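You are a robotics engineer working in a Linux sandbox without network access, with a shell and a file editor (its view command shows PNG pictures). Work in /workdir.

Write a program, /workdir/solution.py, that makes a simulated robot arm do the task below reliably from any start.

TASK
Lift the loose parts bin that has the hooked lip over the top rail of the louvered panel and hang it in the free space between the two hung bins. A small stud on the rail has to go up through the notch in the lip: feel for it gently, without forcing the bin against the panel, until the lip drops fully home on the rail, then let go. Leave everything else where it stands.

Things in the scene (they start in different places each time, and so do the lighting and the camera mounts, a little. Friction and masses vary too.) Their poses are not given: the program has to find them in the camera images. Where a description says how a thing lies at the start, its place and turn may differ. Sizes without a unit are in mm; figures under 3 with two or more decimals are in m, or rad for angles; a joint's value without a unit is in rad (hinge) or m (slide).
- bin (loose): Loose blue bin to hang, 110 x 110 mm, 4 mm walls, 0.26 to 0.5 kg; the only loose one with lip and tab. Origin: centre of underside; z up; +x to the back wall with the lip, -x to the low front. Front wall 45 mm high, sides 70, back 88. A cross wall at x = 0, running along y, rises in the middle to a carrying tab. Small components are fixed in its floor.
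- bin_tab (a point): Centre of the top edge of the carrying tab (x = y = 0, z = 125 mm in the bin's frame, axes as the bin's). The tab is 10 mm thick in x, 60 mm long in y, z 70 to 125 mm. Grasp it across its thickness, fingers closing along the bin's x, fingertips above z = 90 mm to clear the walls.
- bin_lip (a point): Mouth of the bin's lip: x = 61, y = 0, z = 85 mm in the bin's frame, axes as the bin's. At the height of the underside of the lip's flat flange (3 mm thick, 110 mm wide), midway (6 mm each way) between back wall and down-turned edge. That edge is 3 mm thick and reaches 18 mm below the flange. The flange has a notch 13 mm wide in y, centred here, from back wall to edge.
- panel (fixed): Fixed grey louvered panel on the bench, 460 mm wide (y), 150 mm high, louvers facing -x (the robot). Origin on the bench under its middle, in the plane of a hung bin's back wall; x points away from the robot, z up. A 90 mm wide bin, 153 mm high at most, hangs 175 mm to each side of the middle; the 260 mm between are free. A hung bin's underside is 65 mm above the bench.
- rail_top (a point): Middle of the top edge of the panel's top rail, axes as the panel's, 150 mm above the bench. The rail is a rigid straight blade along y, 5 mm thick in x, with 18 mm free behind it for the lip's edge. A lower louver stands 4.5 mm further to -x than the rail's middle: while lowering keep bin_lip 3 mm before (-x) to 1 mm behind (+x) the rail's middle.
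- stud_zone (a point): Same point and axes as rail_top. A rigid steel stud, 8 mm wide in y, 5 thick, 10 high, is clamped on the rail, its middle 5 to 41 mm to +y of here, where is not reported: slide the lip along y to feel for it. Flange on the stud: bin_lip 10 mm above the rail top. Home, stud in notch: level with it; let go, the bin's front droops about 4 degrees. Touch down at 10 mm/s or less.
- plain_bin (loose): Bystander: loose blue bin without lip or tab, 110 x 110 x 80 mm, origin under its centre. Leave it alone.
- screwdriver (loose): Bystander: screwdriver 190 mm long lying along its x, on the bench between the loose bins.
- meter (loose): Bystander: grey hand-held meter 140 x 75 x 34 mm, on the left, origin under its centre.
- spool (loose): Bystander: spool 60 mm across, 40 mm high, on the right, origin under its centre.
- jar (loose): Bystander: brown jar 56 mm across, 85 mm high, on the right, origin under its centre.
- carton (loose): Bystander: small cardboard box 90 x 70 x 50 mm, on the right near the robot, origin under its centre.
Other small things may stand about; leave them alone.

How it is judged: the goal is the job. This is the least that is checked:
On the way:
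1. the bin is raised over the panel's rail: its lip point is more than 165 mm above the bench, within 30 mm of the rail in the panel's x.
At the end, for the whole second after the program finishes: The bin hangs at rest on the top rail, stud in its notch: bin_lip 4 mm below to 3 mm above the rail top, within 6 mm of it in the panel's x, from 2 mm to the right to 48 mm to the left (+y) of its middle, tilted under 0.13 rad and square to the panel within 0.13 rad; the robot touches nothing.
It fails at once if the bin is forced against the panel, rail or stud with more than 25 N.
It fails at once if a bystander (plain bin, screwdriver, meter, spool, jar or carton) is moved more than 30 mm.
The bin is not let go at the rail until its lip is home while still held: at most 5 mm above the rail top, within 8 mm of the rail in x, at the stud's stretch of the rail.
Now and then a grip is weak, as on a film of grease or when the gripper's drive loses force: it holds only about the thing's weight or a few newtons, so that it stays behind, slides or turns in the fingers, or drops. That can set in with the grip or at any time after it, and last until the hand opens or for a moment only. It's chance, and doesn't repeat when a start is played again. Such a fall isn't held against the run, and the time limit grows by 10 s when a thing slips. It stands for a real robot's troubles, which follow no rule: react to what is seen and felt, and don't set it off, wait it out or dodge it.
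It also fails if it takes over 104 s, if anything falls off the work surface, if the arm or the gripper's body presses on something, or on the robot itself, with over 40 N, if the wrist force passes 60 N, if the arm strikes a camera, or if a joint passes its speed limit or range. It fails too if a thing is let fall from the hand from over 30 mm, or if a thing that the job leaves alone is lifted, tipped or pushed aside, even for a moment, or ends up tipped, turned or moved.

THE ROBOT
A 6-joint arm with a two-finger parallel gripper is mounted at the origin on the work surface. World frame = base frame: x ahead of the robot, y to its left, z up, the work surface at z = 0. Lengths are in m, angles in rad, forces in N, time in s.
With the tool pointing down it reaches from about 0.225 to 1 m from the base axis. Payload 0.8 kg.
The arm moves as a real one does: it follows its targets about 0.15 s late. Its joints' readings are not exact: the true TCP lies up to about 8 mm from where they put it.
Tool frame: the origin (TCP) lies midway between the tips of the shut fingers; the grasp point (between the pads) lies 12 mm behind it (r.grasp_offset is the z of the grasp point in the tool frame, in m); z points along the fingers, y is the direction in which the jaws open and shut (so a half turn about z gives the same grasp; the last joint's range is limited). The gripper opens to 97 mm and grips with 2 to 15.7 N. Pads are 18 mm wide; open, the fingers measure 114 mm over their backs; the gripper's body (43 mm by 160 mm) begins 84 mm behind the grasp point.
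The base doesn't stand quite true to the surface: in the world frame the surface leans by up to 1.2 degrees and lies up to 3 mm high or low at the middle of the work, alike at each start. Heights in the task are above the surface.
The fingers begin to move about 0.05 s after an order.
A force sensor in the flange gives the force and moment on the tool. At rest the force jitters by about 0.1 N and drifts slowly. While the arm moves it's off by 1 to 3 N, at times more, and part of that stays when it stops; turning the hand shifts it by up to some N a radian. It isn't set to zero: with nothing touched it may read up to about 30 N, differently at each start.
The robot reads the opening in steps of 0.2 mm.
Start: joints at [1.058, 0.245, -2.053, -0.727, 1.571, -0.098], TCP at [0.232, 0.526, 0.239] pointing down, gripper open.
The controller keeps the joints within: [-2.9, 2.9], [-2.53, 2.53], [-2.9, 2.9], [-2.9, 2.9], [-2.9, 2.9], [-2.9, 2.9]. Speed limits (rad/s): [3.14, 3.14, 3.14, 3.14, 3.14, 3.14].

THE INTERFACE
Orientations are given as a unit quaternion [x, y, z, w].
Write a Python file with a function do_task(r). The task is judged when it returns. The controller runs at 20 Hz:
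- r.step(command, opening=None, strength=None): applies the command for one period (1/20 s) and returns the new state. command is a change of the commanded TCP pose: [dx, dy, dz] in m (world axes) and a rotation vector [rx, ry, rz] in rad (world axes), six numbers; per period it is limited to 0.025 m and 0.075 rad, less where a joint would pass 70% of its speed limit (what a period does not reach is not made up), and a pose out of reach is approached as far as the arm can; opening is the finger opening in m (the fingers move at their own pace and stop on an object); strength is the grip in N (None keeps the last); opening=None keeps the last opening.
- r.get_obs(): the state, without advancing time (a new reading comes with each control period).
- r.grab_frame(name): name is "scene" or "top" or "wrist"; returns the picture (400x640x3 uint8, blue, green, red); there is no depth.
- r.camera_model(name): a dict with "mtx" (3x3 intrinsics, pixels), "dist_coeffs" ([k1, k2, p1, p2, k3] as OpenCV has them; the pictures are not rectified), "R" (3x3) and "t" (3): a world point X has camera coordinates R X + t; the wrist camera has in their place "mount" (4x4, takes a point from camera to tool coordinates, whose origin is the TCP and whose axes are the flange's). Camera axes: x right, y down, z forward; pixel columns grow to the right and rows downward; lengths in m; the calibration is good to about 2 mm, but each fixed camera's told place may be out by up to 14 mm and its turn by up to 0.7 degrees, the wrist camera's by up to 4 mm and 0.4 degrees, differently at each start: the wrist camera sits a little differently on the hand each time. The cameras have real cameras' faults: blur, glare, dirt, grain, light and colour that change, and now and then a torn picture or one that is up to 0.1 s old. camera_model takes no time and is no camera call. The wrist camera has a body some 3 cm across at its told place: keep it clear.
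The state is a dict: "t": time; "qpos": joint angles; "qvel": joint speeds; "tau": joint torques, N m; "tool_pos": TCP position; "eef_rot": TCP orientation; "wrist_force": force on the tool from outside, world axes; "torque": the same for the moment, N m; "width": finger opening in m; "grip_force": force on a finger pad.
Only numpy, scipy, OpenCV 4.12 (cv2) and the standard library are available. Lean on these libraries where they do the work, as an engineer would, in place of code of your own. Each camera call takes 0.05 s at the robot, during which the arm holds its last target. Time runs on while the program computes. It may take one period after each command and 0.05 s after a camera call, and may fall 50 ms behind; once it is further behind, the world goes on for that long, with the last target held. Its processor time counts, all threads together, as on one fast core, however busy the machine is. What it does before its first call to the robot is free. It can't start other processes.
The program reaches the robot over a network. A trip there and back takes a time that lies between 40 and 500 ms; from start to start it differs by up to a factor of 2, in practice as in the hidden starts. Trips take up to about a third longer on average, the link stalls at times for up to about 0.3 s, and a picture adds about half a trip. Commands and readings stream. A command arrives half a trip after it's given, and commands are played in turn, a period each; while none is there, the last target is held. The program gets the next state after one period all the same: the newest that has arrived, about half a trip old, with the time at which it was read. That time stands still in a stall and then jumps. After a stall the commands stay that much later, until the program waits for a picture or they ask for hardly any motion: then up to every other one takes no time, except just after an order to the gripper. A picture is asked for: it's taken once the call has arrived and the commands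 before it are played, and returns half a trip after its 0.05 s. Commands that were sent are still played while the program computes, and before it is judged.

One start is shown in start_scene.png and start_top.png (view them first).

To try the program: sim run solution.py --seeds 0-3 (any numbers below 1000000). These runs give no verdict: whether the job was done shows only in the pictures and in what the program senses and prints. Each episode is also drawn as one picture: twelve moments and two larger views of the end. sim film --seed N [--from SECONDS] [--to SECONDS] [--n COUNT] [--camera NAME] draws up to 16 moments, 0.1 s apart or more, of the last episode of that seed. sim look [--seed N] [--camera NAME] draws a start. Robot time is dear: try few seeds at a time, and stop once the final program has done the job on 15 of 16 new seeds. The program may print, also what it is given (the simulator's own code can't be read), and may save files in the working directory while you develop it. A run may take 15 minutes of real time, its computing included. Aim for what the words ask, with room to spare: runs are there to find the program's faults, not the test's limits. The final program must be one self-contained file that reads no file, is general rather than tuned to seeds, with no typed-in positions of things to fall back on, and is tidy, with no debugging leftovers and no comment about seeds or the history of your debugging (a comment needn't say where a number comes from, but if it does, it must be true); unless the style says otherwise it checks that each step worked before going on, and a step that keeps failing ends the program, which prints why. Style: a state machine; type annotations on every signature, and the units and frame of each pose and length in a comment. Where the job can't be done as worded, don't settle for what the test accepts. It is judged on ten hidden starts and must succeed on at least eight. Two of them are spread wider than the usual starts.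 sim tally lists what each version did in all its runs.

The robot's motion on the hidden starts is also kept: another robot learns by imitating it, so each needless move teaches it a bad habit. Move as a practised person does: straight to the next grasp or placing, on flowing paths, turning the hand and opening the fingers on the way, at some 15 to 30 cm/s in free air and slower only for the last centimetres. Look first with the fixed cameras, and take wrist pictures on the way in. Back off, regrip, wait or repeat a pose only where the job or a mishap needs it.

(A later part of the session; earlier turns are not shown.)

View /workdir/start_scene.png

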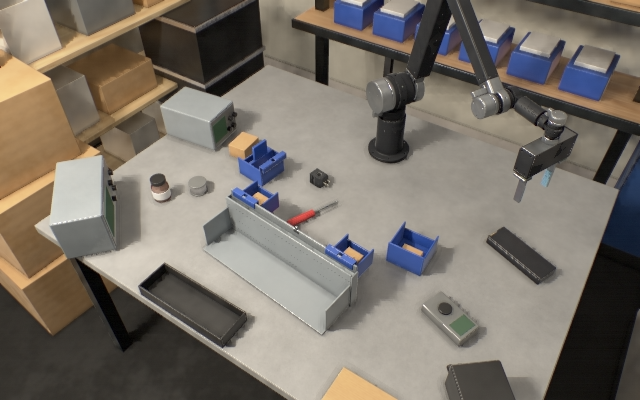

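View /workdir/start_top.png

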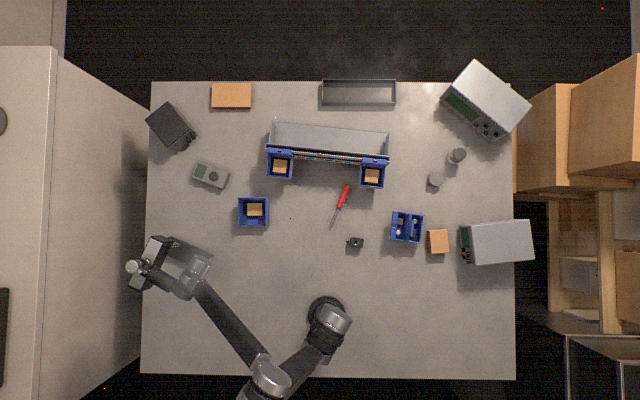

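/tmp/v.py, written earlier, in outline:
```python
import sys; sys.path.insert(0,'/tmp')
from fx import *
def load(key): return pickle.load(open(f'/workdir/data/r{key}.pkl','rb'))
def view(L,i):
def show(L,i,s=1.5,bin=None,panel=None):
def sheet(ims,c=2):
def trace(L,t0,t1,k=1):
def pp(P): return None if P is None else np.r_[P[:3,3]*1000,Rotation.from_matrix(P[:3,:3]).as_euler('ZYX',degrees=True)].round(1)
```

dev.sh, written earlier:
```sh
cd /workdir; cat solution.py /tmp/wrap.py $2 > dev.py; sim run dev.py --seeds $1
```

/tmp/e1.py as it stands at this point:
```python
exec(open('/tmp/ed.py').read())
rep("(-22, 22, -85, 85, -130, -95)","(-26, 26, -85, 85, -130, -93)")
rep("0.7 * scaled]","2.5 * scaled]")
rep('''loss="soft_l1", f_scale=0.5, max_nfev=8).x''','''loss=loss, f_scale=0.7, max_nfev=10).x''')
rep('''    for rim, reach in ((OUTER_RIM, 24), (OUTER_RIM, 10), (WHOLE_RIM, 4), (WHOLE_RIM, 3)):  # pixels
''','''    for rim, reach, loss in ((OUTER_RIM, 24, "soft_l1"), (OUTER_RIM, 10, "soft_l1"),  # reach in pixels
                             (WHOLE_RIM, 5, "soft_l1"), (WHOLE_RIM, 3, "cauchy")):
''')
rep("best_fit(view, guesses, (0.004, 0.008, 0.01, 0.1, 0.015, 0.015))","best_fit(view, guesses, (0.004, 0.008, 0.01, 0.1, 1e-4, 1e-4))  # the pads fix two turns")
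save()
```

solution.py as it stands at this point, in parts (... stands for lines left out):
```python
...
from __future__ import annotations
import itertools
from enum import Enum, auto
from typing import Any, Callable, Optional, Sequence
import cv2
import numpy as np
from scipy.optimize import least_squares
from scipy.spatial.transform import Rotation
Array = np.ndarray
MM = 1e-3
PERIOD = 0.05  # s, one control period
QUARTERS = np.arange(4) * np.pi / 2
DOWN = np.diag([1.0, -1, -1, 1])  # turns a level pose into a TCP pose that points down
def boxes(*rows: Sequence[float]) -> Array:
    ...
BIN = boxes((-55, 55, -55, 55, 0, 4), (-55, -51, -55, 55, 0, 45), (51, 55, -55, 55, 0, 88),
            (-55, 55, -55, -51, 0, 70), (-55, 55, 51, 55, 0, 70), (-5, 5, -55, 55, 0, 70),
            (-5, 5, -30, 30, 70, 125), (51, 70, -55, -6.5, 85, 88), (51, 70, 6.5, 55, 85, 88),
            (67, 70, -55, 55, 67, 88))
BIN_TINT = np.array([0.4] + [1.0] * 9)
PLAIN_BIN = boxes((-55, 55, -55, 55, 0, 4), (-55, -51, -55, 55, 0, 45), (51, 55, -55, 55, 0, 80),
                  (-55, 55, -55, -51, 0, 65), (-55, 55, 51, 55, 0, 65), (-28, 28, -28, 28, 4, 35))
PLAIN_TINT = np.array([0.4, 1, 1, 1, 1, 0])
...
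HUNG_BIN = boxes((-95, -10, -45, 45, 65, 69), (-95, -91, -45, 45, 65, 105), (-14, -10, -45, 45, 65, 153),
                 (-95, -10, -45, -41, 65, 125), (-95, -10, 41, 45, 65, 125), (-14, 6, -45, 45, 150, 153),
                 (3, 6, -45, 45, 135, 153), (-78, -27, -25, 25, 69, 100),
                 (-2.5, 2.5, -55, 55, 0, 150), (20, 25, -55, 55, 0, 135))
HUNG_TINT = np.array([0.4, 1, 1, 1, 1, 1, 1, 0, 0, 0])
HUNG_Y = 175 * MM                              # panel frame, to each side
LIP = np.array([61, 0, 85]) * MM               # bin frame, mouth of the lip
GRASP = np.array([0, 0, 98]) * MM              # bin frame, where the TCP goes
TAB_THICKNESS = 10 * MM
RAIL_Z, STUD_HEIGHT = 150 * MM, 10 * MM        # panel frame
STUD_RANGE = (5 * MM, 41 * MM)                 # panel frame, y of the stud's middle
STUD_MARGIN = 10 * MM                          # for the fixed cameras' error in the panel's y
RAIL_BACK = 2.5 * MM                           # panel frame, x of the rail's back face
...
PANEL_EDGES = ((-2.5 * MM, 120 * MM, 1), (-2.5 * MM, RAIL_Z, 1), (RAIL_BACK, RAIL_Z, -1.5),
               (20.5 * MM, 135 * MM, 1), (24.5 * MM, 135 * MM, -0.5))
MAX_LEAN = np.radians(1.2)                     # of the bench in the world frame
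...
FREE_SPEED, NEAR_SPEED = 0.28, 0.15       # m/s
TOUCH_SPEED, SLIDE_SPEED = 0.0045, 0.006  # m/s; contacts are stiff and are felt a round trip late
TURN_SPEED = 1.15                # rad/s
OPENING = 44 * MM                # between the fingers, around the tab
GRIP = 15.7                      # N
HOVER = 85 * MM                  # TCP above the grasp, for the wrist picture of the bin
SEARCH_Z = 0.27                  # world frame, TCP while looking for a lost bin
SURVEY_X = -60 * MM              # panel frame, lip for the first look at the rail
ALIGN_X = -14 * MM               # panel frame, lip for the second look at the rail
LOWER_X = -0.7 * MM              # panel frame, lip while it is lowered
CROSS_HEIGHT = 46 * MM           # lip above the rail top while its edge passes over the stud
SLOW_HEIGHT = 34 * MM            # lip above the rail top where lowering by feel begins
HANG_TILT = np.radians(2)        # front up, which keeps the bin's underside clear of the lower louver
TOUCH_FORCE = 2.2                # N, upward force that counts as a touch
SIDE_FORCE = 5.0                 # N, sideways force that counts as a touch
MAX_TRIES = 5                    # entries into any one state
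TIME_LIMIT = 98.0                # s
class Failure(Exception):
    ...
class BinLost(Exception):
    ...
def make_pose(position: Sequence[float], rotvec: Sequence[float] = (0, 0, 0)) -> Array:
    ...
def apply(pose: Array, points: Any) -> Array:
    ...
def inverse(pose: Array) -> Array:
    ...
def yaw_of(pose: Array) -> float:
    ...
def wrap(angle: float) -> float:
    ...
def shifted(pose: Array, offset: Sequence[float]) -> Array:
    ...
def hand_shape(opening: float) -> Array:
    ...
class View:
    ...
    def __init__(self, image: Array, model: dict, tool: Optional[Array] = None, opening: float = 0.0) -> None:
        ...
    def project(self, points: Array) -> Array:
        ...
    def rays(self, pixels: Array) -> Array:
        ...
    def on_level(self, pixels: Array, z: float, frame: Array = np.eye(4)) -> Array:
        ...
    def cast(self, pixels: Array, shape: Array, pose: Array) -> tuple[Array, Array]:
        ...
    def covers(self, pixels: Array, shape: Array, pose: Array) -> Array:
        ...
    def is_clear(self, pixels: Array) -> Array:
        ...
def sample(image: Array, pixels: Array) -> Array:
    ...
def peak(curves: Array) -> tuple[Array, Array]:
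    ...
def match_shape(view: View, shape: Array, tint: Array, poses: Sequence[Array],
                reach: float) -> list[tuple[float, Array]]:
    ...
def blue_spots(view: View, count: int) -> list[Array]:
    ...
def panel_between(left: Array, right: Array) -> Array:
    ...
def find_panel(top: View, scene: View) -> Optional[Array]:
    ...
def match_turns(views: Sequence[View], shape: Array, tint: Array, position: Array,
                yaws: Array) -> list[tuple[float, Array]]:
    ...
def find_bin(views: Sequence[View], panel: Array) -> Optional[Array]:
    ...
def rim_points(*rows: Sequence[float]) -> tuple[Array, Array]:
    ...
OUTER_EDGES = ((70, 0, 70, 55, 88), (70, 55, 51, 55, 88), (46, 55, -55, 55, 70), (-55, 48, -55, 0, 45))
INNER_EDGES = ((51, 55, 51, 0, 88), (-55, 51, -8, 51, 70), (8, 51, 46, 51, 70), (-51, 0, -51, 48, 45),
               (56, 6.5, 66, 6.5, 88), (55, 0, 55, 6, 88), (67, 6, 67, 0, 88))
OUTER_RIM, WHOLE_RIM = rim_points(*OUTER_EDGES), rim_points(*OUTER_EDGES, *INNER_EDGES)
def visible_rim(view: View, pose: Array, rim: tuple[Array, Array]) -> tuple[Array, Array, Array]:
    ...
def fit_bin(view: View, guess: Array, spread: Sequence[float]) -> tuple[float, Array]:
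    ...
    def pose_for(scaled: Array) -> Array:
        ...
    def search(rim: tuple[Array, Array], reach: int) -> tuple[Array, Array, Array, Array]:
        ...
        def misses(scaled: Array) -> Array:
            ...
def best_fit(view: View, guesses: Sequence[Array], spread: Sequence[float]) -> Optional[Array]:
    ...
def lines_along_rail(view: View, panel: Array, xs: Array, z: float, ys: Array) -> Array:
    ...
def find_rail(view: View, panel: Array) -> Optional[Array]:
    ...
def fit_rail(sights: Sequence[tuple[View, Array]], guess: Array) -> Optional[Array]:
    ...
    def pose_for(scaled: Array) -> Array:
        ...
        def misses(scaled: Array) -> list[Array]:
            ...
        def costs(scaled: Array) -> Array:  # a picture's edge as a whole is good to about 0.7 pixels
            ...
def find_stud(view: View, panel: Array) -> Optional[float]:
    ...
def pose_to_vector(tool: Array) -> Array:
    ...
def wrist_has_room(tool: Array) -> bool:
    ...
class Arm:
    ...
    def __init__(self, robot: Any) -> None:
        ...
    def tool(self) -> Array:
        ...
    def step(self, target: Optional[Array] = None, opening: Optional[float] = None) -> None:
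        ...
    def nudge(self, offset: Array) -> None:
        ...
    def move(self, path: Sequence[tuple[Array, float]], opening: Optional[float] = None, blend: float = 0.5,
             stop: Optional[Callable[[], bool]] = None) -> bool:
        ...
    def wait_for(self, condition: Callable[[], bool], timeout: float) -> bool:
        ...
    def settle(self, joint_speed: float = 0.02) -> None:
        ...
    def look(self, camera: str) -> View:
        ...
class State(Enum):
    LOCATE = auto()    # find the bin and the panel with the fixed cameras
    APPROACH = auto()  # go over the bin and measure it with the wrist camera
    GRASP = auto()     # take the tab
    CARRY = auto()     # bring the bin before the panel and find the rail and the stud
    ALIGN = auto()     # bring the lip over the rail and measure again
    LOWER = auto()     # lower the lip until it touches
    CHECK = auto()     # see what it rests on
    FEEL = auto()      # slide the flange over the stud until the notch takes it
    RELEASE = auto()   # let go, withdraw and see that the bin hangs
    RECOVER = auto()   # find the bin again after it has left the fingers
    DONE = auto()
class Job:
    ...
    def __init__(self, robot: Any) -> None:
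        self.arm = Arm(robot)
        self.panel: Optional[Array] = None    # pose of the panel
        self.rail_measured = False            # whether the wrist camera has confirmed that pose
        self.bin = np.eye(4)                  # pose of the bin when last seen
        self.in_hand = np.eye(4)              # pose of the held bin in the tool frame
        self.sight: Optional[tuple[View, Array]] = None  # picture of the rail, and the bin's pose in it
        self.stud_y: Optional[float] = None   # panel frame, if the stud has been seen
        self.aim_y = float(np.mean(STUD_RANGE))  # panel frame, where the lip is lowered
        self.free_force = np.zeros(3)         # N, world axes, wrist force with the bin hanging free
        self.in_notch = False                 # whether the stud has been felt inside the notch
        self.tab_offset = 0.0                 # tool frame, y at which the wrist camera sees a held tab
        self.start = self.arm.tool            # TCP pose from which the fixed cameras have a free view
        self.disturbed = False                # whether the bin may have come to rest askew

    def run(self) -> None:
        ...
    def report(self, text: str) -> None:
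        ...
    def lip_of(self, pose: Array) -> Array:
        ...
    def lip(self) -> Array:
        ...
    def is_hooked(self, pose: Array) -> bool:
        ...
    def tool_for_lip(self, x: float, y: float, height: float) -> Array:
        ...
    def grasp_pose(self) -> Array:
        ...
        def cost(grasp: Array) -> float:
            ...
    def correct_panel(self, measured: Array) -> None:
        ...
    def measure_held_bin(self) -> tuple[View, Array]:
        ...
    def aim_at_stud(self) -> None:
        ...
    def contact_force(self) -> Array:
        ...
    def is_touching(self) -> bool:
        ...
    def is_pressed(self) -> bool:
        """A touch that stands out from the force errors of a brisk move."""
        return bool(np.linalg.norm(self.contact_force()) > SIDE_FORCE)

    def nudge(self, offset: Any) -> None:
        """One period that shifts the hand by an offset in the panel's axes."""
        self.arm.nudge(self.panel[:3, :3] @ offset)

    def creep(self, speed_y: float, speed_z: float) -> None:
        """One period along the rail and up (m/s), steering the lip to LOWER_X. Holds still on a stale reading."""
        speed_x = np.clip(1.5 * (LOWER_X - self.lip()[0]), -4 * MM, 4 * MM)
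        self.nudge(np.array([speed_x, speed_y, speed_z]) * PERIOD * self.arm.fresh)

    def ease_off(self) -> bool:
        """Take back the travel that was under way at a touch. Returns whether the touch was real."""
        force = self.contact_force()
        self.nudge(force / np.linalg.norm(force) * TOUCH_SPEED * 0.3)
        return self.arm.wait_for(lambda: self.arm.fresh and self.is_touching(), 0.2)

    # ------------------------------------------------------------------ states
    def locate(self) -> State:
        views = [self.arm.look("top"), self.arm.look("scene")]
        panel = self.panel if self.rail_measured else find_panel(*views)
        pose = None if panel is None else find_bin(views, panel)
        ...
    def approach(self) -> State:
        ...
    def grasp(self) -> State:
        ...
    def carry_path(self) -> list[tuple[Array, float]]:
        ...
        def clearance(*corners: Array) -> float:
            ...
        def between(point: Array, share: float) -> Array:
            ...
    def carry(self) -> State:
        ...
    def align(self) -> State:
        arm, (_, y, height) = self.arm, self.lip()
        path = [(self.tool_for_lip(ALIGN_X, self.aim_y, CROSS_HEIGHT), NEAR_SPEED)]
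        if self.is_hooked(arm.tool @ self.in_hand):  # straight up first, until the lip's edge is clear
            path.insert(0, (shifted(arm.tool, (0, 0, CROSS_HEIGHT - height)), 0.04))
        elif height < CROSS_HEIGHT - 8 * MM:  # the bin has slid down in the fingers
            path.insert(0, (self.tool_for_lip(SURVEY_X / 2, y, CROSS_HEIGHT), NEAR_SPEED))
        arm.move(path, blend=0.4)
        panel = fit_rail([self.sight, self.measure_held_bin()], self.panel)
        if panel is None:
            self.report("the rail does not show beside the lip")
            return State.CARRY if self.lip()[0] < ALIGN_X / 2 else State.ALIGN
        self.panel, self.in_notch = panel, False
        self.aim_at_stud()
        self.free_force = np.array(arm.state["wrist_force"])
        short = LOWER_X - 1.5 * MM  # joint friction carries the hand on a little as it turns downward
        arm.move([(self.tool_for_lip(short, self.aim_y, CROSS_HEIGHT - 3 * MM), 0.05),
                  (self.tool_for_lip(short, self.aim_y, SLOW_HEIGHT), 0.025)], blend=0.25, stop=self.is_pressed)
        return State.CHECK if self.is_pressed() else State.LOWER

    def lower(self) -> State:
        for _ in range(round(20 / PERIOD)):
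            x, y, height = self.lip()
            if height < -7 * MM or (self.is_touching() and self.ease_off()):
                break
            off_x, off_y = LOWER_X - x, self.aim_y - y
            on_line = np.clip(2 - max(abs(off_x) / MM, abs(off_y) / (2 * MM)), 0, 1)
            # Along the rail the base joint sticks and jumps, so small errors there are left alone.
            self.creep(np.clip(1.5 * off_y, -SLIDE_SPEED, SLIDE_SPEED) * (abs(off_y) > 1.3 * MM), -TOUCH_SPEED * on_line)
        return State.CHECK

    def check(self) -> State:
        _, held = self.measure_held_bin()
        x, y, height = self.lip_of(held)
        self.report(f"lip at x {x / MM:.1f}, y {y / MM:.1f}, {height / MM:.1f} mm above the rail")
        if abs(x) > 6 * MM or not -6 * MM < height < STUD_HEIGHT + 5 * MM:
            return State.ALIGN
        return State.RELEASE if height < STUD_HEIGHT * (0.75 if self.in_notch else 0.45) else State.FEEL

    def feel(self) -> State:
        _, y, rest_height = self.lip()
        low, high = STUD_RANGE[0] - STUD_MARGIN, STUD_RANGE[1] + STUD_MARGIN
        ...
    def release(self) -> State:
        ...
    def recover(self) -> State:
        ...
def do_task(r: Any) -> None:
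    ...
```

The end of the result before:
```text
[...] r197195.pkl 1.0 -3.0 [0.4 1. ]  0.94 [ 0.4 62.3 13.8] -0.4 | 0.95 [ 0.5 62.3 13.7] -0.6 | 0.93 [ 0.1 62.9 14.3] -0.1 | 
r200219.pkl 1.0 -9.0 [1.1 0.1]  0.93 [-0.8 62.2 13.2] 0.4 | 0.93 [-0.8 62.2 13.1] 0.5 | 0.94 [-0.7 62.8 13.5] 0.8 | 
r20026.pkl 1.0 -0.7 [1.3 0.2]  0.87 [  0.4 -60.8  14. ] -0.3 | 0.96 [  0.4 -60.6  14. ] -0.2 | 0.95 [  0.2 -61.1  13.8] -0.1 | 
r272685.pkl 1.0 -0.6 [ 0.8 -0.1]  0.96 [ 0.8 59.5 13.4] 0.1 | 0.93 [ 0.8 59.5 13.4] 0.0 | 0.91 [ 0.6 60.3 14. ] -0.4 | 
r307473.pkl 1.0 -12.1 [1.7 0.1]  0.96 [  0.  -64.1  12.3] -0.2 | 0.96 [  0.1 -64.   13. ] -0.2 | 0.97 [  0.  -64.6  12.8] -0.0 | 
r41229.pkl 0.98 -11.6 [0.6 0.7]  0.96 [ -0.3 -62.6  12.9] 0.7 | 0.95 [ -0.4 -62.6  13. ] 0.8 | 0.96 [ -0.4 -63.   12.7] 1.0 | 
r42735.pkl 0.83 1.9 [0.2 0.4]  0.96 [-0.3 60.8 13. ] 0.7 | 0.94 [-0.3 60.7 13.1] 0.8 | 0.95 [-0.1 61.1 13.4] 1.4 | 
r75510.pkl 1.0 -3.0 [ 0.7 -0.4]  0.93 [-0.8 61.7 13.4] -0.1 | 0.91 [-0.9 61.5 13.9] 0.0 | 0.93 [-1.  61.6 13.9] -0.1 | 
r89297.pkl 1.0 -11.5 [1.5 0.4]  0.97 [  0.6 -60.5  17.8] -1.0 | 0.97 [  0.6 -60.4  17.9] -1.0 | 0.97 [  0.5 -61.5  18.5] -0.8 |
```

```bash
cd /workdir; cat > /tmp/e1.py <<'E'
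exec(open('/tmp/ed.py').read())
rep("LOWER_X = -0.7 * MM ","LOWER_X = -0.5 * MM ")
rep('''        self.aim_y = float(np.mean(STUD_RANGE))  # panel frame, where the lip is lowered
''','''        self.aim_x, self.aim_y = LOWER_X, float(np.mean(STUD_RANGE))  # panel frame, where the lip is lowered
        self.retry_x = itertools.cycle((2 * MM, -2 * MM, 0.0))  # shifts of LOWER_X after a catch on the way down
''')
block("    def creep(self, speed_y","    def ease_off",'''    def creep(self, speed_y: float, speed_z: float) -> None:
        """One period along the rail and up (m/s); across the rail the lip keeps its line but yields to a push."""
        if not self.arm.fresh:  # never press on blindly while the link stalls
            self.arm.step()
            return
        push = self.contact_force()[0]
        self.aim_x += (push - np.clip(push, -1.5, 1.5)) * 0.6 * MM * PERIOD
        speed_x = np.clip(1.5 * (self.aim_x - self.lip()[0]), -4 * MM, 4 * MM)
        self.nudge(np.array([speed_x, speed_y, speed_z]) * PERIOD)

''')
rep("short = LOWER_X - 1.5","short = self.aim_x - 1.5")
rep("off_x, off_y = LOWER_X - x","off_x, off_y = self.aim_x - x")
block("        if abs(x) > 6 * MM or not","    def feel",'''        if abs(x) > 6 * MM or not -6 * MM < height < STUD_HEIGHT + 5 * MM:
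            self.aim_x = LOWER_X + next(self.retry_x)
            return State.ALIGN
        over_stud = self.in_notch or (self.stud_y is not None and abs(y - self.stud_y) < 2.5 * MM)
        return State.RELEASE if height < STUD_HEIGHT * (0.65 if over_stud else 0.45) else State.FEEL

''')
save()
E
python3 /tmp/e1.py
cat > /tmp/h1.py <<'E'
def find_stud(view,panel): return None
E
cat > /tmp/h2.py <<'E'
_fs=find_stud
def find_stud(view,panel): return _fs(view,panel)+0.005
E
bash /tmp/dev.sh 4-5 /tmp/h1.py| grep -v -E "LOCATE|drawn|APPRO|GRASP|CARRY"; bash /tmp/dev.sh 7-8 /tmp/h2.py| grep -v -E "LOCATE|drawn|APPRO|GRASP|CARRY"
```

```text
seed 4: ran (31.98 s, 0.46 s of it while the program computed)
  peaks (forces smoothed over 0.04 s; joint_speed as a share of its limit): {'wrist_N': 6.18, 'joint_speed': 0.48}
  printed:
    key 160067
      7.7 s  ALIGN
     10.0 s  LOWER
     17.7 s  CHECK
     18.1 s  lip at x 1.0, y -3.8, 7.9 mm above the rail
     18.1 s  FEEL
     26.6 s  LOWER
     28.4 s  CHECK
     28.8 s  lip at x 2.4, y 31.2, -2.5 mm above the rail
     28.8 s  RELEASE
     30.6 s  the bin hangs on the rail
    shares [1.0, 0.93, 0.91, 0.93, 0.93, 1.0] stud []
    railz [-2.1, -6.0]
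seed 5: ran (26.24 s, 0.32 s of it while the program computed)
  peaks (forces smoothed over 0.04 s; joint_speed as a share of its limit): {'wrist_N': 5.51, 'joint_speed': 0.39}
  printed:
    key 75510
      7.2 s  ALIGN
      9.3 s  LOWER
     16.5 s  CHECK
     16.8 s  lip at x 1.0, y -4.5, 9.7 mm above the rail
     16.8 s  FEEL
     21.0 s  LOWER
     22.9 s  CHECK
     23.2 s  lip at x 1.6, y 7.6, -0.2 mm above the rail
     23.2 s  RELEASE
     24.9 s  the bin hangs on the rail
    shares [1.0, 0.94, 0.91, 0.92, 0.93, 0.97] stud []
    railz [-3.4, -7.4]
2 run
seed 7: ran (47.75 s, 0.83 s of it while the program computed)
  peaks (forces smoothed over 0.04 s; joint_speed as a share of its limit): {'wrist_N': 18.34, 'joint_speed': 0.48}
  printed:
    key 41229
     11.2 s  ALIGN
     13.5 s  LOWER
     19.3 s  CHECK
     19.6 s  lip at x 1.2, y 21.0, 13.9 mm above the rail
     19.6 s  FEEL
     27.4 s  LOWER
     29.4 s  CHECK
     29.7 s  lip at x 0.7, y 15.0, 5.8 mm above the rail
     29.7 s  FEEL
     31.6 s  LOWER
     31.7 s  CHECK
     32.0 s  lip at x -1.7, y 18.7, 2.1 mm above the rail
     32.0 s  RELEASE
     33.9 s  the bin does not hang as it should
     33.9 s  RECOVER
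     39.7 s  LOWER
     40.5 s  CHECK
     42.2 s  lip at x -1.3, y 18.5, 13.8 mm above the rail
     42.2 s  FEEL
     43.1 s  LOWER
     43.2 s  CHECK
     43.6 s  lip at x -0.5, y 18.5, 17.1 mm above the rail
     43.6 s  ALIGN
    Stopped LOWER was tried 5 times and the bin does not hang
    shares [0.99, 0.94, 0.96, 0.96, 0.97, 0.57, 0.57, 0.57, 0.55, 0.55, 0.43, 0.98, 0.98, 0.93, 0.64, 0.64, 0.64, 0.64, 0.64, 0.64, 0.96, 0.96] stud [16.0, 15.7, 15.5]
    railz [-10.2, -9.4, -8.7]
seed 8: ran (34.34 s, 0.49 s of it while the program computed)
  peaks (forces smoothed over 0.04 s; joint_speed as a share of its limit): {'wrist_N': 5.88, 'joint_speed': 0.54}
  printed:
    key 272685
      5.1 s  the bin has slipped out of the fingers
      5.1 s  RECOVER
     12.5 s  ALIGN
     14.5 s  LOWER
     21.9 s  CHECK
     22.2 s  lip at x 1.0, y 46.6, 8.7 mm above the rail
     22.2 s  FEEL
     29.0 s  LOWER
     31.0 s  CHECK
     31.3 s  lip at x 0.8, y 41.7, -2.1 mm above the rail
     31.3 s  RELEASE
     32.9 s  the bin hangs on the rail
    shares [1.0, 1.0, 0.97, 0.92, 0.94, 0.91, 0.99] stud [41.2, 41.1]
    railz [-2.1, -2.7]
2 run
```

```bash
cd /tmp; rm a.png; python3 v.py 41229:3,4,6,7,8,9,10,11; python3 -c "
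from v import *
L=load(41229);L['ev']=[e for e in L['ev'] if e[0]!='fit_bin' or e[2][0]>.7 or e[1] in(7,)];events(L);trace(L,26.5,32.6,4);trace(L,36,40.6,4)"
```

View /tmp/a.png

```text
find_panel 1 [670.8 -10.7   0.   -5.    0.    0. ]
find_bin 1 [ 447.3 -372.6    0.   146.     0.     0. ]
fit_bin 2 0.99 [ 438.2 -366.6  -11.2  146.3   -0.9   -0.1] tool in bin [ -7.1  -1.3 195.5 -90.3   0.  179.1]
fit_bin 3 0.94 [543.1  26.8 106.   -4.9   2.7  -0.7] tool in bin [ -1.7  -0.9  97.7 -90.    1.1 180. ]
find_rail 3 [665.2  -5.1 -10.2  -5.7   0.7   0.5]
fit_rail 3 [665.6  -5.1 -10.2  -5.4   0.7   0.5]
fit_bin 4 0.96 [591.   23.  103.8  -5.4   2.8   0.8] tool in bin [ -1.3  -1.3  99.  -90.    0.7 180. ]
fit_rail 4 [665.1  -5.1  -9.4  -5.4   0.7   0.5]
fit_bin 5 0.96 [605.8  20.4  72.4  -5.4   2.5   0.2] tool in bin [ -2.2  -1.2  99.1 -90.    0.9 180. ]
fit_bin 6 0.97 [604.7  14.9  64.3  -5.4   2.5   0.5] tool in bin [ -2.1  -1.3  98.  -90.    0.7 180. ]
fit_bin 7 0.57 [602.2  22.1  61.3  -5.5   3.    2.5] tool in bin [ -3.6  -0.7 100.5 -90.   -1.7 180. ]
fit_bin 7 0.57 [602.2  22.2  61.3  -5.5   3.    2.5] tool in bin [ -3.6  -0.7 100.5 -90.   -1.8 180. ]
fit_bin 7 0.57 [602.2  22.1  61.3  -5.5   3.    2.5] tool in bin [ -3.6  -0.8 100.5 -90.   -1.7 180. ]
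fit_bin 7 0.55 [602.2  22.1  61.2  -5.5   3.    2.4] tool in bin [ -3.6  -0.8 100.5 -90.   -1.7 180. ]
fit_bin 7 0.55 [602.2  22.1  61.2  -5.5   3.    2.5] tool in bin [ -3.6  -0.8 100.6 -90.   -1.7 180. ]
fit_bin 7 0.43 [599.7  11.5  58.   -5.5   3.   -6. ] tool in bin [ -2.3  -5.2 103.7 -90.    6.8 180. ]
fit_bin 8 0.98 [607.2  18.6  58.2  -5.   -3.3   1.9] tool in bin [  6.    6.  188.  -90.4  -1.  173.3]
fit_bin 9 0.98 [607.3  17.8  59.   -4.9  -3.7   1.8] tool in bin [  8.8  10.9 211.7 -90.4  -1.9 176.3]
fit_bin 10 0.93 [598.7  11.8  65.4  -5.5   3.3  -0.6] tool in bin [ -2.7   0.4 101.  -90.    1.3 180. ]
fit_bin 12 0.96 [603.9  17.9  75.6  -5.3   2.5   0.2] tool in bin [ -1.4   0.3 101.6 -90.    0.2 180. ]
fit_bin 13 0.96 [591.3  17.6 105.5  -5.3   2.6   0.6] tool in bin [ -1.7   0.8 101.1 -90.    0.3 180. ]
fit_rail 13 [664.7  -5.1  -8.7  -5.4   0.7   0.5]
26.56 FEEL [-0.1  0.  -0.1] [ 0.7 14.9 15.1] [-1.  -8.4 -3.6] [-0.2   0.01 -0.07] 9.8 15.7
26.77 FEEL [ 0.  -0.  -0.1] [-1.3 14.9 12.9] [-0.9 -8.4 -3.4] [-0.21 -0.01 -0.07] 9.8 15.7
26.96 FEEL [ 0.1 -0.  -0.1] [-2.2 14.8 12.2] [-0.9 -8.8 -3.2] [-0.22 -0.03 -0.06] 9.8 15.7
27.16 FEEL [ 0.1 -0.  -0.1] [-2.1 14.8 12.2] [-1.2 -8.3 -3. ] [-0.22 -0.01 -0.08] 9.8 15.7
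27.36 FEEL [ 0.1 -0.  -0.1] [-2.1 14.8 11.3] [-1.3 -8.7 -3.3] [-0.22 -0.02 -0.07] 9.8 15.7
27.56 LOWER [ 0.1 -0.  -0.2] [-2.  14.8 10.5] [-1.2 -8.5 -3.3] [-0.21 -0.01 -0.08] 9.8 15.7
27.76 LOWER [ 0.1 -0.  -0.2] [-1.9 14.8  9.7] [-1.3 -9.1 -3. ] [-0.23 -0.   -0.08] 9.8 15.7
27.96 LOWER [0. 0. 0.] [-1.8 14.8  9.1] [-1.4 -9.1 -2.8] [-0.23 -0.   -0.08] 9.8 15.7
28.17 LOWER [ 0.  -0.  -0.2] [-1.5 14.8  8. ] [-1.7 -9.  -2.3] [-0.22 -0.01 -0.07] 9.8 15.7
28.35 LOWER [ 0.   0.  -0.2] [-1.2 14.8  7.3] [-1.2 -8.3 -2.5] [-0.21 -0.01 -0.06] 9.8 15.7
28.53 LOWER [-0.   0.  -0.2] [-0.8 14.8  6.5] [-1.7 -8.3 -2.5] [-0.21 -0.   -0.08] 9.8 15.7
28.75 LOWER [-0.   0.  -0.2] [-0.5 14.8  5.9] [-1.6 -8.  -3. ] [-0.19  0.01 -0.06] 9.8 15.7
28.96 LOWER [-0.1  0.  -0.2] [-0.  14.8  5.4] [-1.8 -8.3 -2.1] [-0.16 -0.01 -0.07] 9.8 15.7
29.15 LOWER [-0.1  0.  -0.1] [ 0.4 14.8  5.2] [-1.5 -8.1 -1.9] [-0.12 -0.03 -0.05] 9.8 15.7
29.36 LOWER [-0.1 -0.5  1.3] [ 1.  14.8  5.1] [-2.  -8.4 -0.4] [-0.1  -0.05 -0.06] 9.8 15.7
29.82 FEEL [-0.1  0.3  0. ] [ 0.3 15.   5.5] [-0.9 -8.2  1.4] [-0.01 -0.45 -0.11] 10.1 15.8
30.00 FEEL [-0.   0.3  0. ] [-0.2 15.   5.1] [-0.5 -8.2  2.5] [ 0.01 -0.54 -0.1 ] 10.1 15.9
30.20 FEEL [0.  0.3 0.1] [-0.9 15.   4.5] [-0.8 -8.2  3.4] [-0.12 -0.6  -0.12] 10.1 16.0
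30.41 FEEL [0.1 0.3 0.1] [-1.7 15.2  4.2] [-0.5 -9.1  3. ] [-0.27 -0.51 -0.13] 10.1 16.0
30.60 FEEL [0.1 0.3 0. ] [-2.4 16.9  4.8] [ -1.6 -10.6   2.3] [-0.46 -0.35 -0.18] 10.1 15.9
30.78 FEEL [0.2 0.3 0. ] [-2.7 17.6  4.9] [ -2.6 -12.6   2. ] [-0.85 -0.2  -0.25] 10.1 16.0
31.01 FEEL [-0.2 -2.   0.5] [-3.1 18.6  4.7] [ -0.8 -15.5   0.8] [-1.38 -0.43 -0.28] 10.3 16.1
31.21 FEEL [0. 0. 0.] [-3.2 18.6  4.6] [  2.2 -16.7  -0.6] [-1.57 -0.94 -0.28] 10.3 16.2
31.40 FEEL [0. 0. 0.] [-3.3 18.6  4.6] [  3.2 -16.6  -0.8] [-1.54 -1.14 -0.28] 10.3 16.2
31.61 FEEL [0. 0. 0.] [-3.3 18.6  4.5] [  3.2 -16.6  -0.9] [-1.55 -1.17 -0.27] 10.3 16.2
32.23 RELEASE [0. 0. 0.] [-1.7 18.7  2.1] [  2.4 -16.6  -0.5] [-1.54 -1.01 -0.3 ] 10.3 16.2
32.44 RELEASE [0. 0. 0.] [-2.5 20.2  1.5] [-1.9 -8.  -0.2] [-0.2   0.15 -0.06] 18.3 0.5
36.12 GRASP [ 0.1  0.  -1.2] [-8.5 21.7 44.6] [-2.7 -9.   2. ] [-0.2   0.08 -0.11] 44.0 0.0
36.33 GRASP [0. 0. 0.] [-7.  21.8 18.4] [-1.3 -8.3  0.4] [-0.21  0.04 -0.09] 44.0 0.0
36.55 GRASP [0. 0. 0.] [-6.2 20.   7.5] [-1.4 -8.5  0.5] [-0.2   0.07 -0.1 ] 32.6 0.0
36.74 GRASP [0. 0. 0.] [-5.  18.6  7. ] [ 7.9 -8.6  2.4] [-0.18 -1.5  -0.17] 10.1 15.8
36.95 GRASP [0.3 0.  0.7] [-3.4 17.2 10.9] [ 7.4 -8.3  2.2] [-0.19 -1.35 -0.17] 10.1 15.8
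37.15 GRASP [0.4 0.  0.9] [-3.4 17.2 10.9] [ 8.1 -8.6  5.8] [-0.17 -1.45 -0.16] 10.1 15.7
37.34 GRASP [0.4 0.  0.9] [-3.7 17.1  9. ] [ 7.9 -7.8  0.8] [-0.08 -1.97 -0.16] 10.1 15.8
37.53 GRASP [0.4 0.  0.9] [-4.1 16.4  6.7] [ 4.4 -5.8  0.7] [ 0.16 -1.5  -0.09] 10.3 16.1
37.72 GRASP [0.4 0.  0.8] [-3.8 15.4  7.2] [ 5.7 -6.4 -1.9] [ 0.18 -1.46 -0.01] 10.1 15.8
37.92 GRASP [0. 0. 0.] [-3.5 14.   7.8] [ 5.8 -7.3 -3.8] [ 0.01 -1.6   0.03] 10.1 15.8
38.14 GRASP [0. 0. 0.] [-2.9 13.6  8.8] [ 5.2 -8.2 -4.6] [-0.15 -1.46  0.07] 10.1 15.8
38.35 GRASP [0. 0. 0.] [-2.8 13.5  8.9] [ 5.3 -8.  -4.3] [-0.14 -1.53  0.05] 10.1 15.8
38.53 GRASP [0. 0. 0.] [-2.8 13.5  8.9] [ 5.1 -8.1 -4.6] [-0.14 -1.54  0.05] 10.1 15.8
38.74 GRASP [0. 0. 0.] [-2.8 13.5  8.9] [ 5.4 -8.3 -4.7] [-0.16 -1.54  0.06] 10.1 15.8
38.92 GRASP [0. 0. 0.] [-2.8 13.5  8.9] [ 5.3 -8.1 -4.8] [-0.16 -1.56  0.05] 10.1 15.8
39.14 GRASP [0. 0. 0.] [-2.8 13.5  8.9] [ 5.3 -8.  -4.6] [-0.14 -1.54  0.05] 10.1 15.8
39.35 GRASP [0. 0. 0.] [-2.8 13.5  9. ] [ 5.2 -8.  -4.8] [-0.16 -1.54  0.05] 10.1 15.8
39.80 LOWER [ 0.2  0.2 -0. ] [-3.9 12.8  6. ] [ 5.3 -8.1 -4.8] [-0.15 -1.54  0.06] 10.1 15.8
40.00 LOWER [ 0.2  0.2 -0. ] [-3.9 12.8  6. ] [ 5.2 -8.1 -4.8] [-0.14 -1.55  0.05] 10.1 15.8
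40.23 LOWER [ 0.2  0.2 -0. ] [-3.7 12.9  6.2] [ 3.8 -9.2 -3.9] [-0.42 -1.08  0.08] 10.1 15.7
40.42 LOWER [ 0.2  0.1 -0. ] [-3.2 14.2  6.8] [-1.2 -9.6 -3.5] [-0.28 -0.26 -0.03] 9.8 15.7
```

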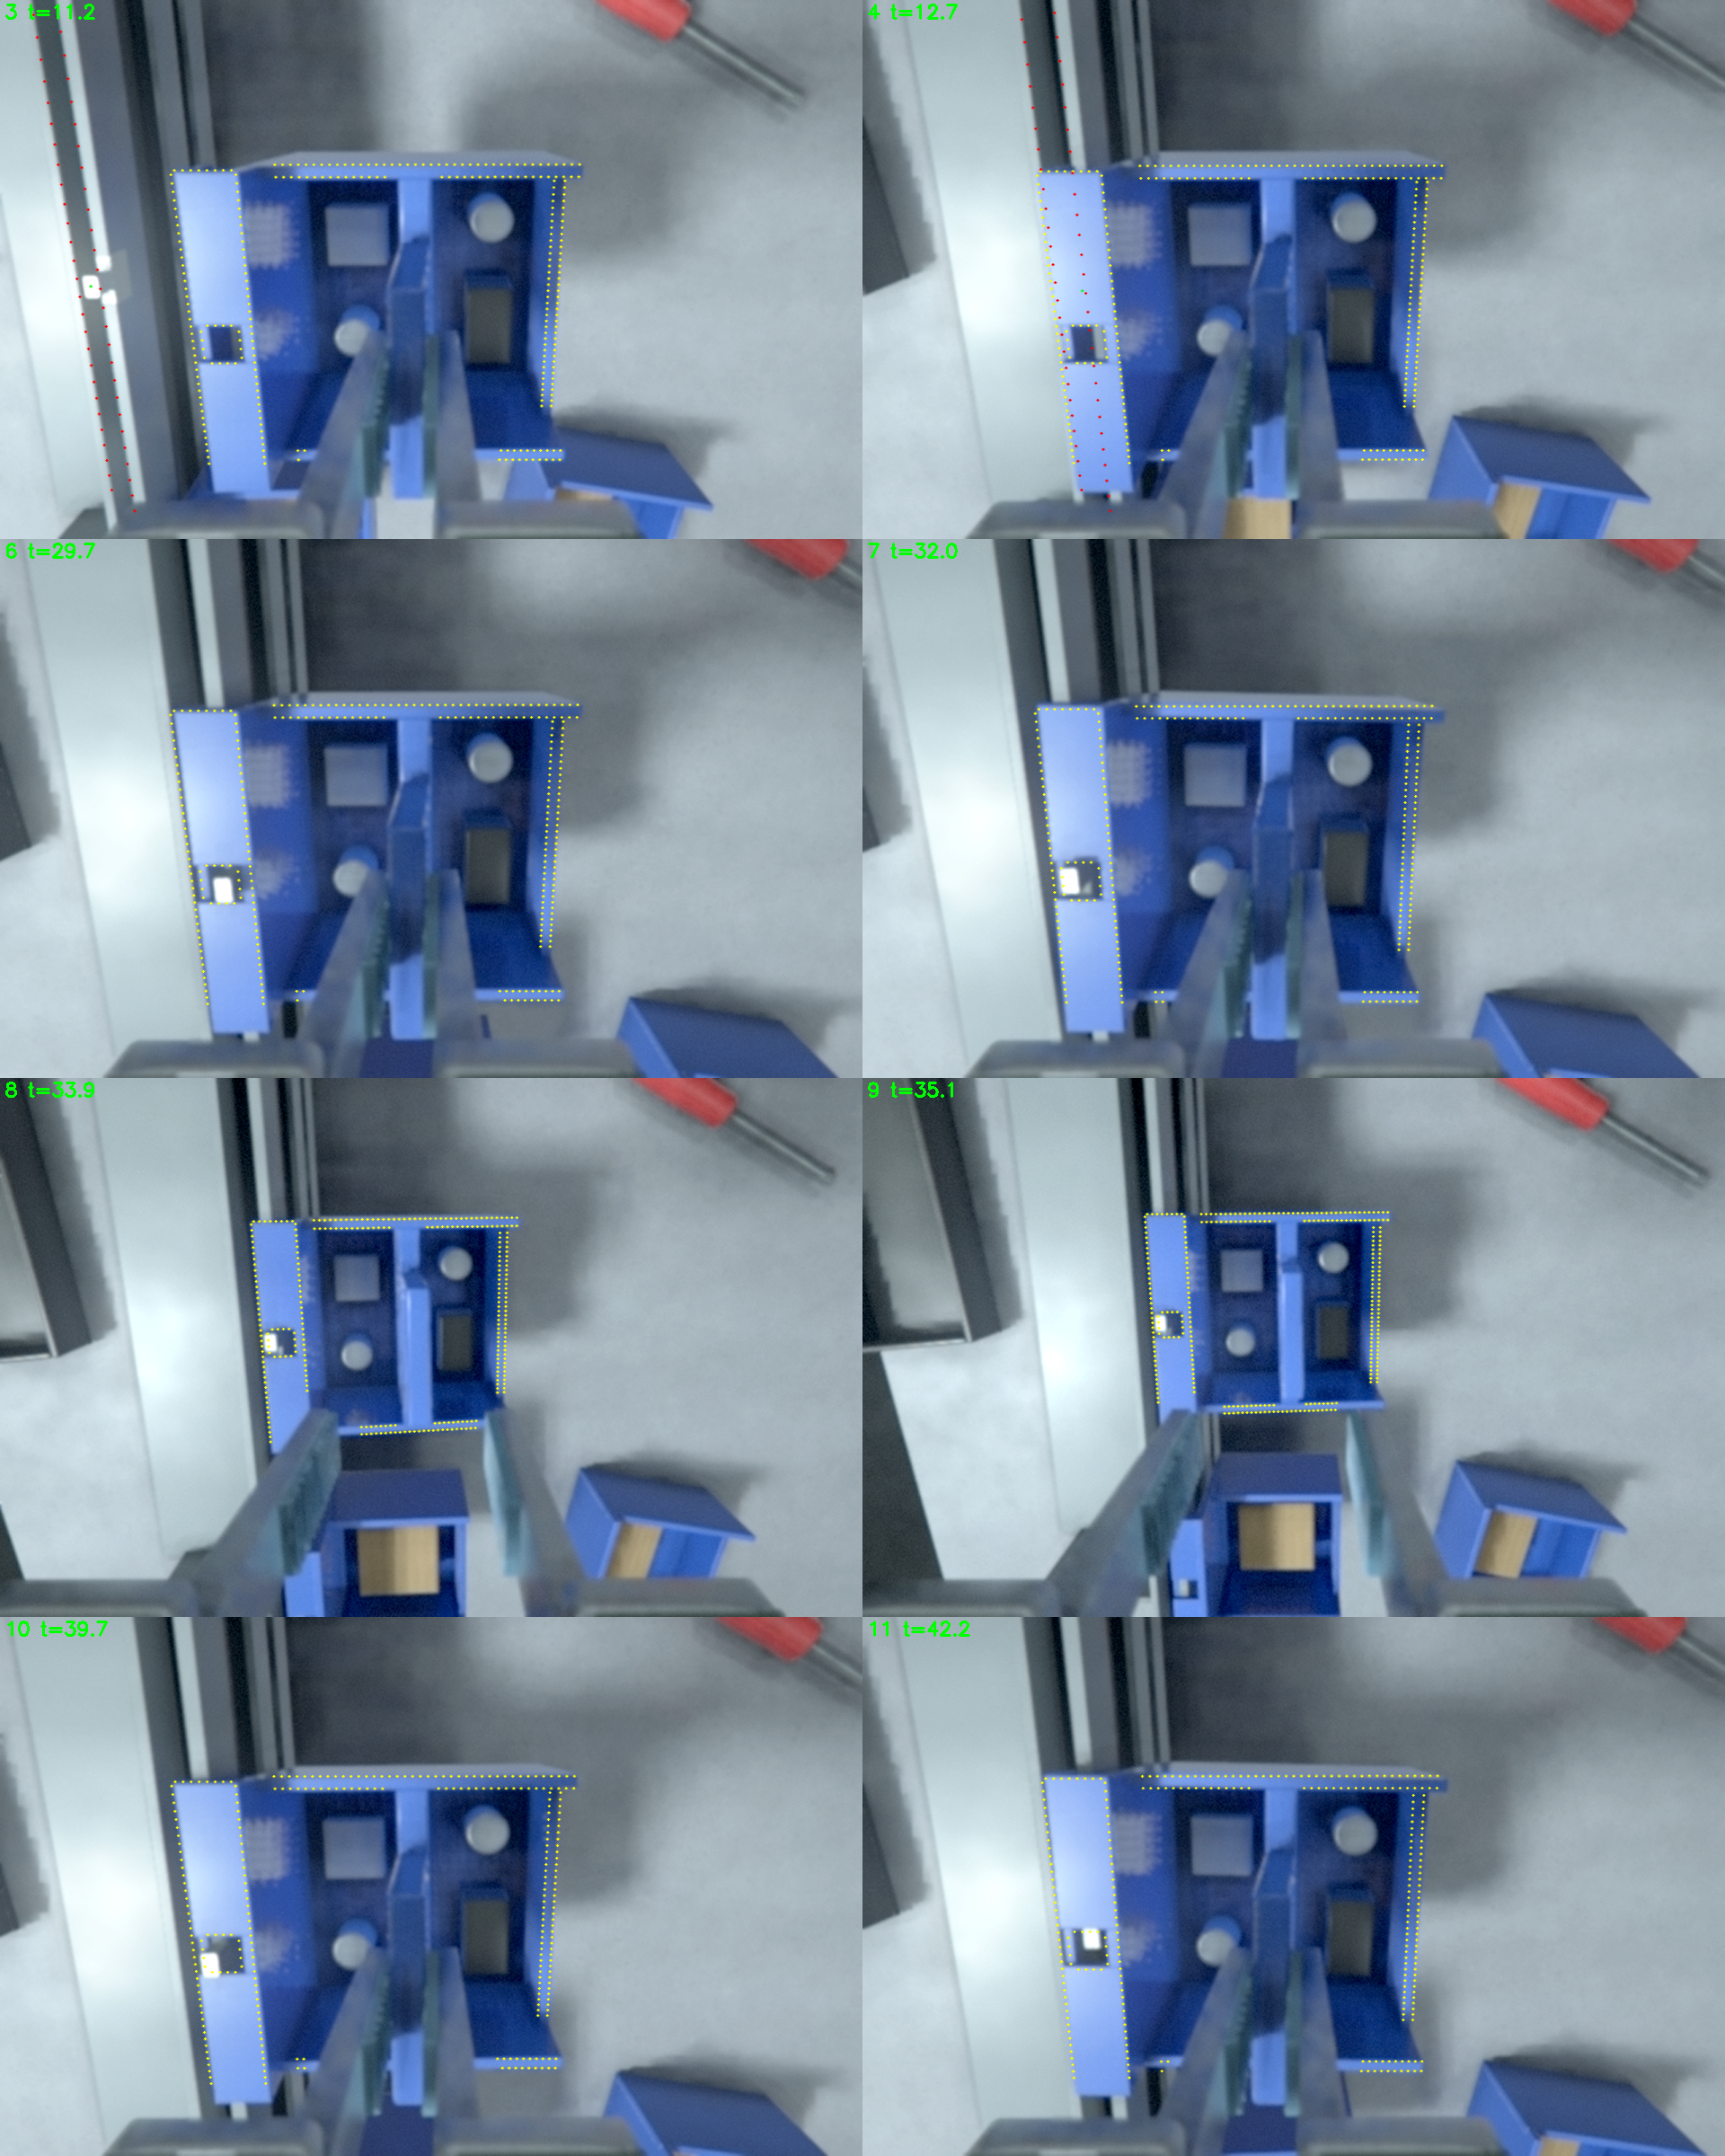

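```bash
cd /tmp; cat > t3.py <<'E'
from v import *
import glob
def edge(v,P,B,x,z,sg):
    ys=np.arange(-110,128,2)*MM;off=np.arange(-9,10)*.3*MM
    g=lines_along_rail(v,P,x+off,z,ys);e=g[:,[0,-1]];ok=np.all(v.is_clear(e)&~v.covers(e,BIN,B),1);g=g[ok];ys=ys[ok]
    if len(g)<5: return ys,ys
    p=sample(v.grey,g);i,h=peak(sg*(p[:,2:]-p[:,:-2]));k=h>.4*np.median(h)
    return ys[k],(i[k]-8)*.3
for f in sorted(glob.glob('/workdir/data/r*.pkl')):
    L=pickle.load(open(f,'rb'));fr=[e for e in L['ev'] if e[0]=='fit_rail'];a=fr[0][1];P=fr[1][2]
    V=[view(L,a+i) for i in range(3)];B=[]
    H=inverse(V[0].tool)@[e for e in L['ev'] if e[0]=='fit_bin' and e[1]==a][0][3][0]
    B=[fit_bin(v,v.tool@H,(0.004, 0.008, 0.01, 0.1, 1e-4, 1e-4))[1] for v in V]
    lip=apply(inverse(P)@B[2],LIP);h=lip[2]-RAIL_Z
    if f[15:-4] in('160067','75510','41229','272685'): h-=.01
    Q=P@make_pose((-h*.37,0,h));out=[]
    for x,z,sg in ((.0025,.15,-1),(-.0025,.15,1),(.02,.135,1),(-.0025,.12,1)):
        E=[edge(v,Q,b,x,z,sg) for v,b in zip(V,B)]
        yb=E[1][0];top=np.abs(yb-np.median(yb))<.05 if len(yb) else []
        m=[np.median(d[np.abs(y-np.median(yb))<.025]) if len(y) else np.nan for y,d in E]
        out.append(f'{m[0]:5.1f}{m[1]:5.1f}{m[2]:5.1f}')
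    print(f[15:-4].rjust(7),f'h {h*1e3:5.1f} lipx {(lip[0]+h*.37)*1e3:4.1f}',' | '.join(out))
E
python3 t3.py 2>/dev/null
```

```text
 134328 h  -2.7 lipx -1.2   0.1 -0.1  0.5 |  -0.4 -0.7 -0.1 |  -0.3  0.2  0.6 |  -0.6 -1.1 -0.5
 160067 h  -2.2 lipx  0.2   0.5  0.2  0.4 |   0.2 -0.3  0.0 |   0.1  0.2  nan |   0.1 -0.5 -0.2
 185532 h  -0.2 lipx  1.4   0.4  0.1  0.2 |  -0.0 -0.4 -0.2 |   0.4  0.1  0.4 |   0.4 -0.1  0.1
 197195 h  -0.3 lipx  0.8   0.0  0.2  0.1 |  -0.1  0.0  0.1 |   0.0  0.6  0.5 |   0.3  0.1  0.1
 200219 h   1.1 lipx  1.3   0.4  0.2  0.3 |   0.3 -0.0  0.1 |   0.6  0.3  0.5 |   0.4 -0.1  0.0
  20026 h   0.9 lipx  1.2   0.2  0.1 -0.1 |  -0.1  0.0 -0.1 |   0.5  0.4  0.3 |   0.6  0.1  0.1
 272685 h  -1.4 lipx  0.6   0.3  0.0  0.0 |   0.2 -0.0 -0.1 |   0.3  0.2  nan |   0.2 -0.5 -0.4
 307473 h  -0.3 lipx  0.8   0.4  0.1  0.2 |   0.3  0.0  0.2 |   0.6  0.3  0.4 |   0.7  0.1  0.1
  41229 h   3.8 lipx  2.6  -0.9  0.1  0.2 |  -1.0 -0.1  0.1 |  -0.6  0.4  0.6 |  -0.4 -0.1  0.1
  42735 h   1.2 lipx  0.9   0.1  0.2  0.5 |  -0.1 -0.1  0.3 |   0.3  0.7  1.1 |   0.2 -0.2  0.2
  75510 h  -0.4 lipx  0.9   0.1  0.3  0.5 |   0.1  0.2  0.4 |   0.2  0.7  nan |   0.3 -0.0  0.1
  89297 h   0.2 lipx  1.3  -0.3  0.4  0.6 |  -0.4  0.2  0.4 |  -0.2  0.5  0.7 |  -0.1  0.2  0.4
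```

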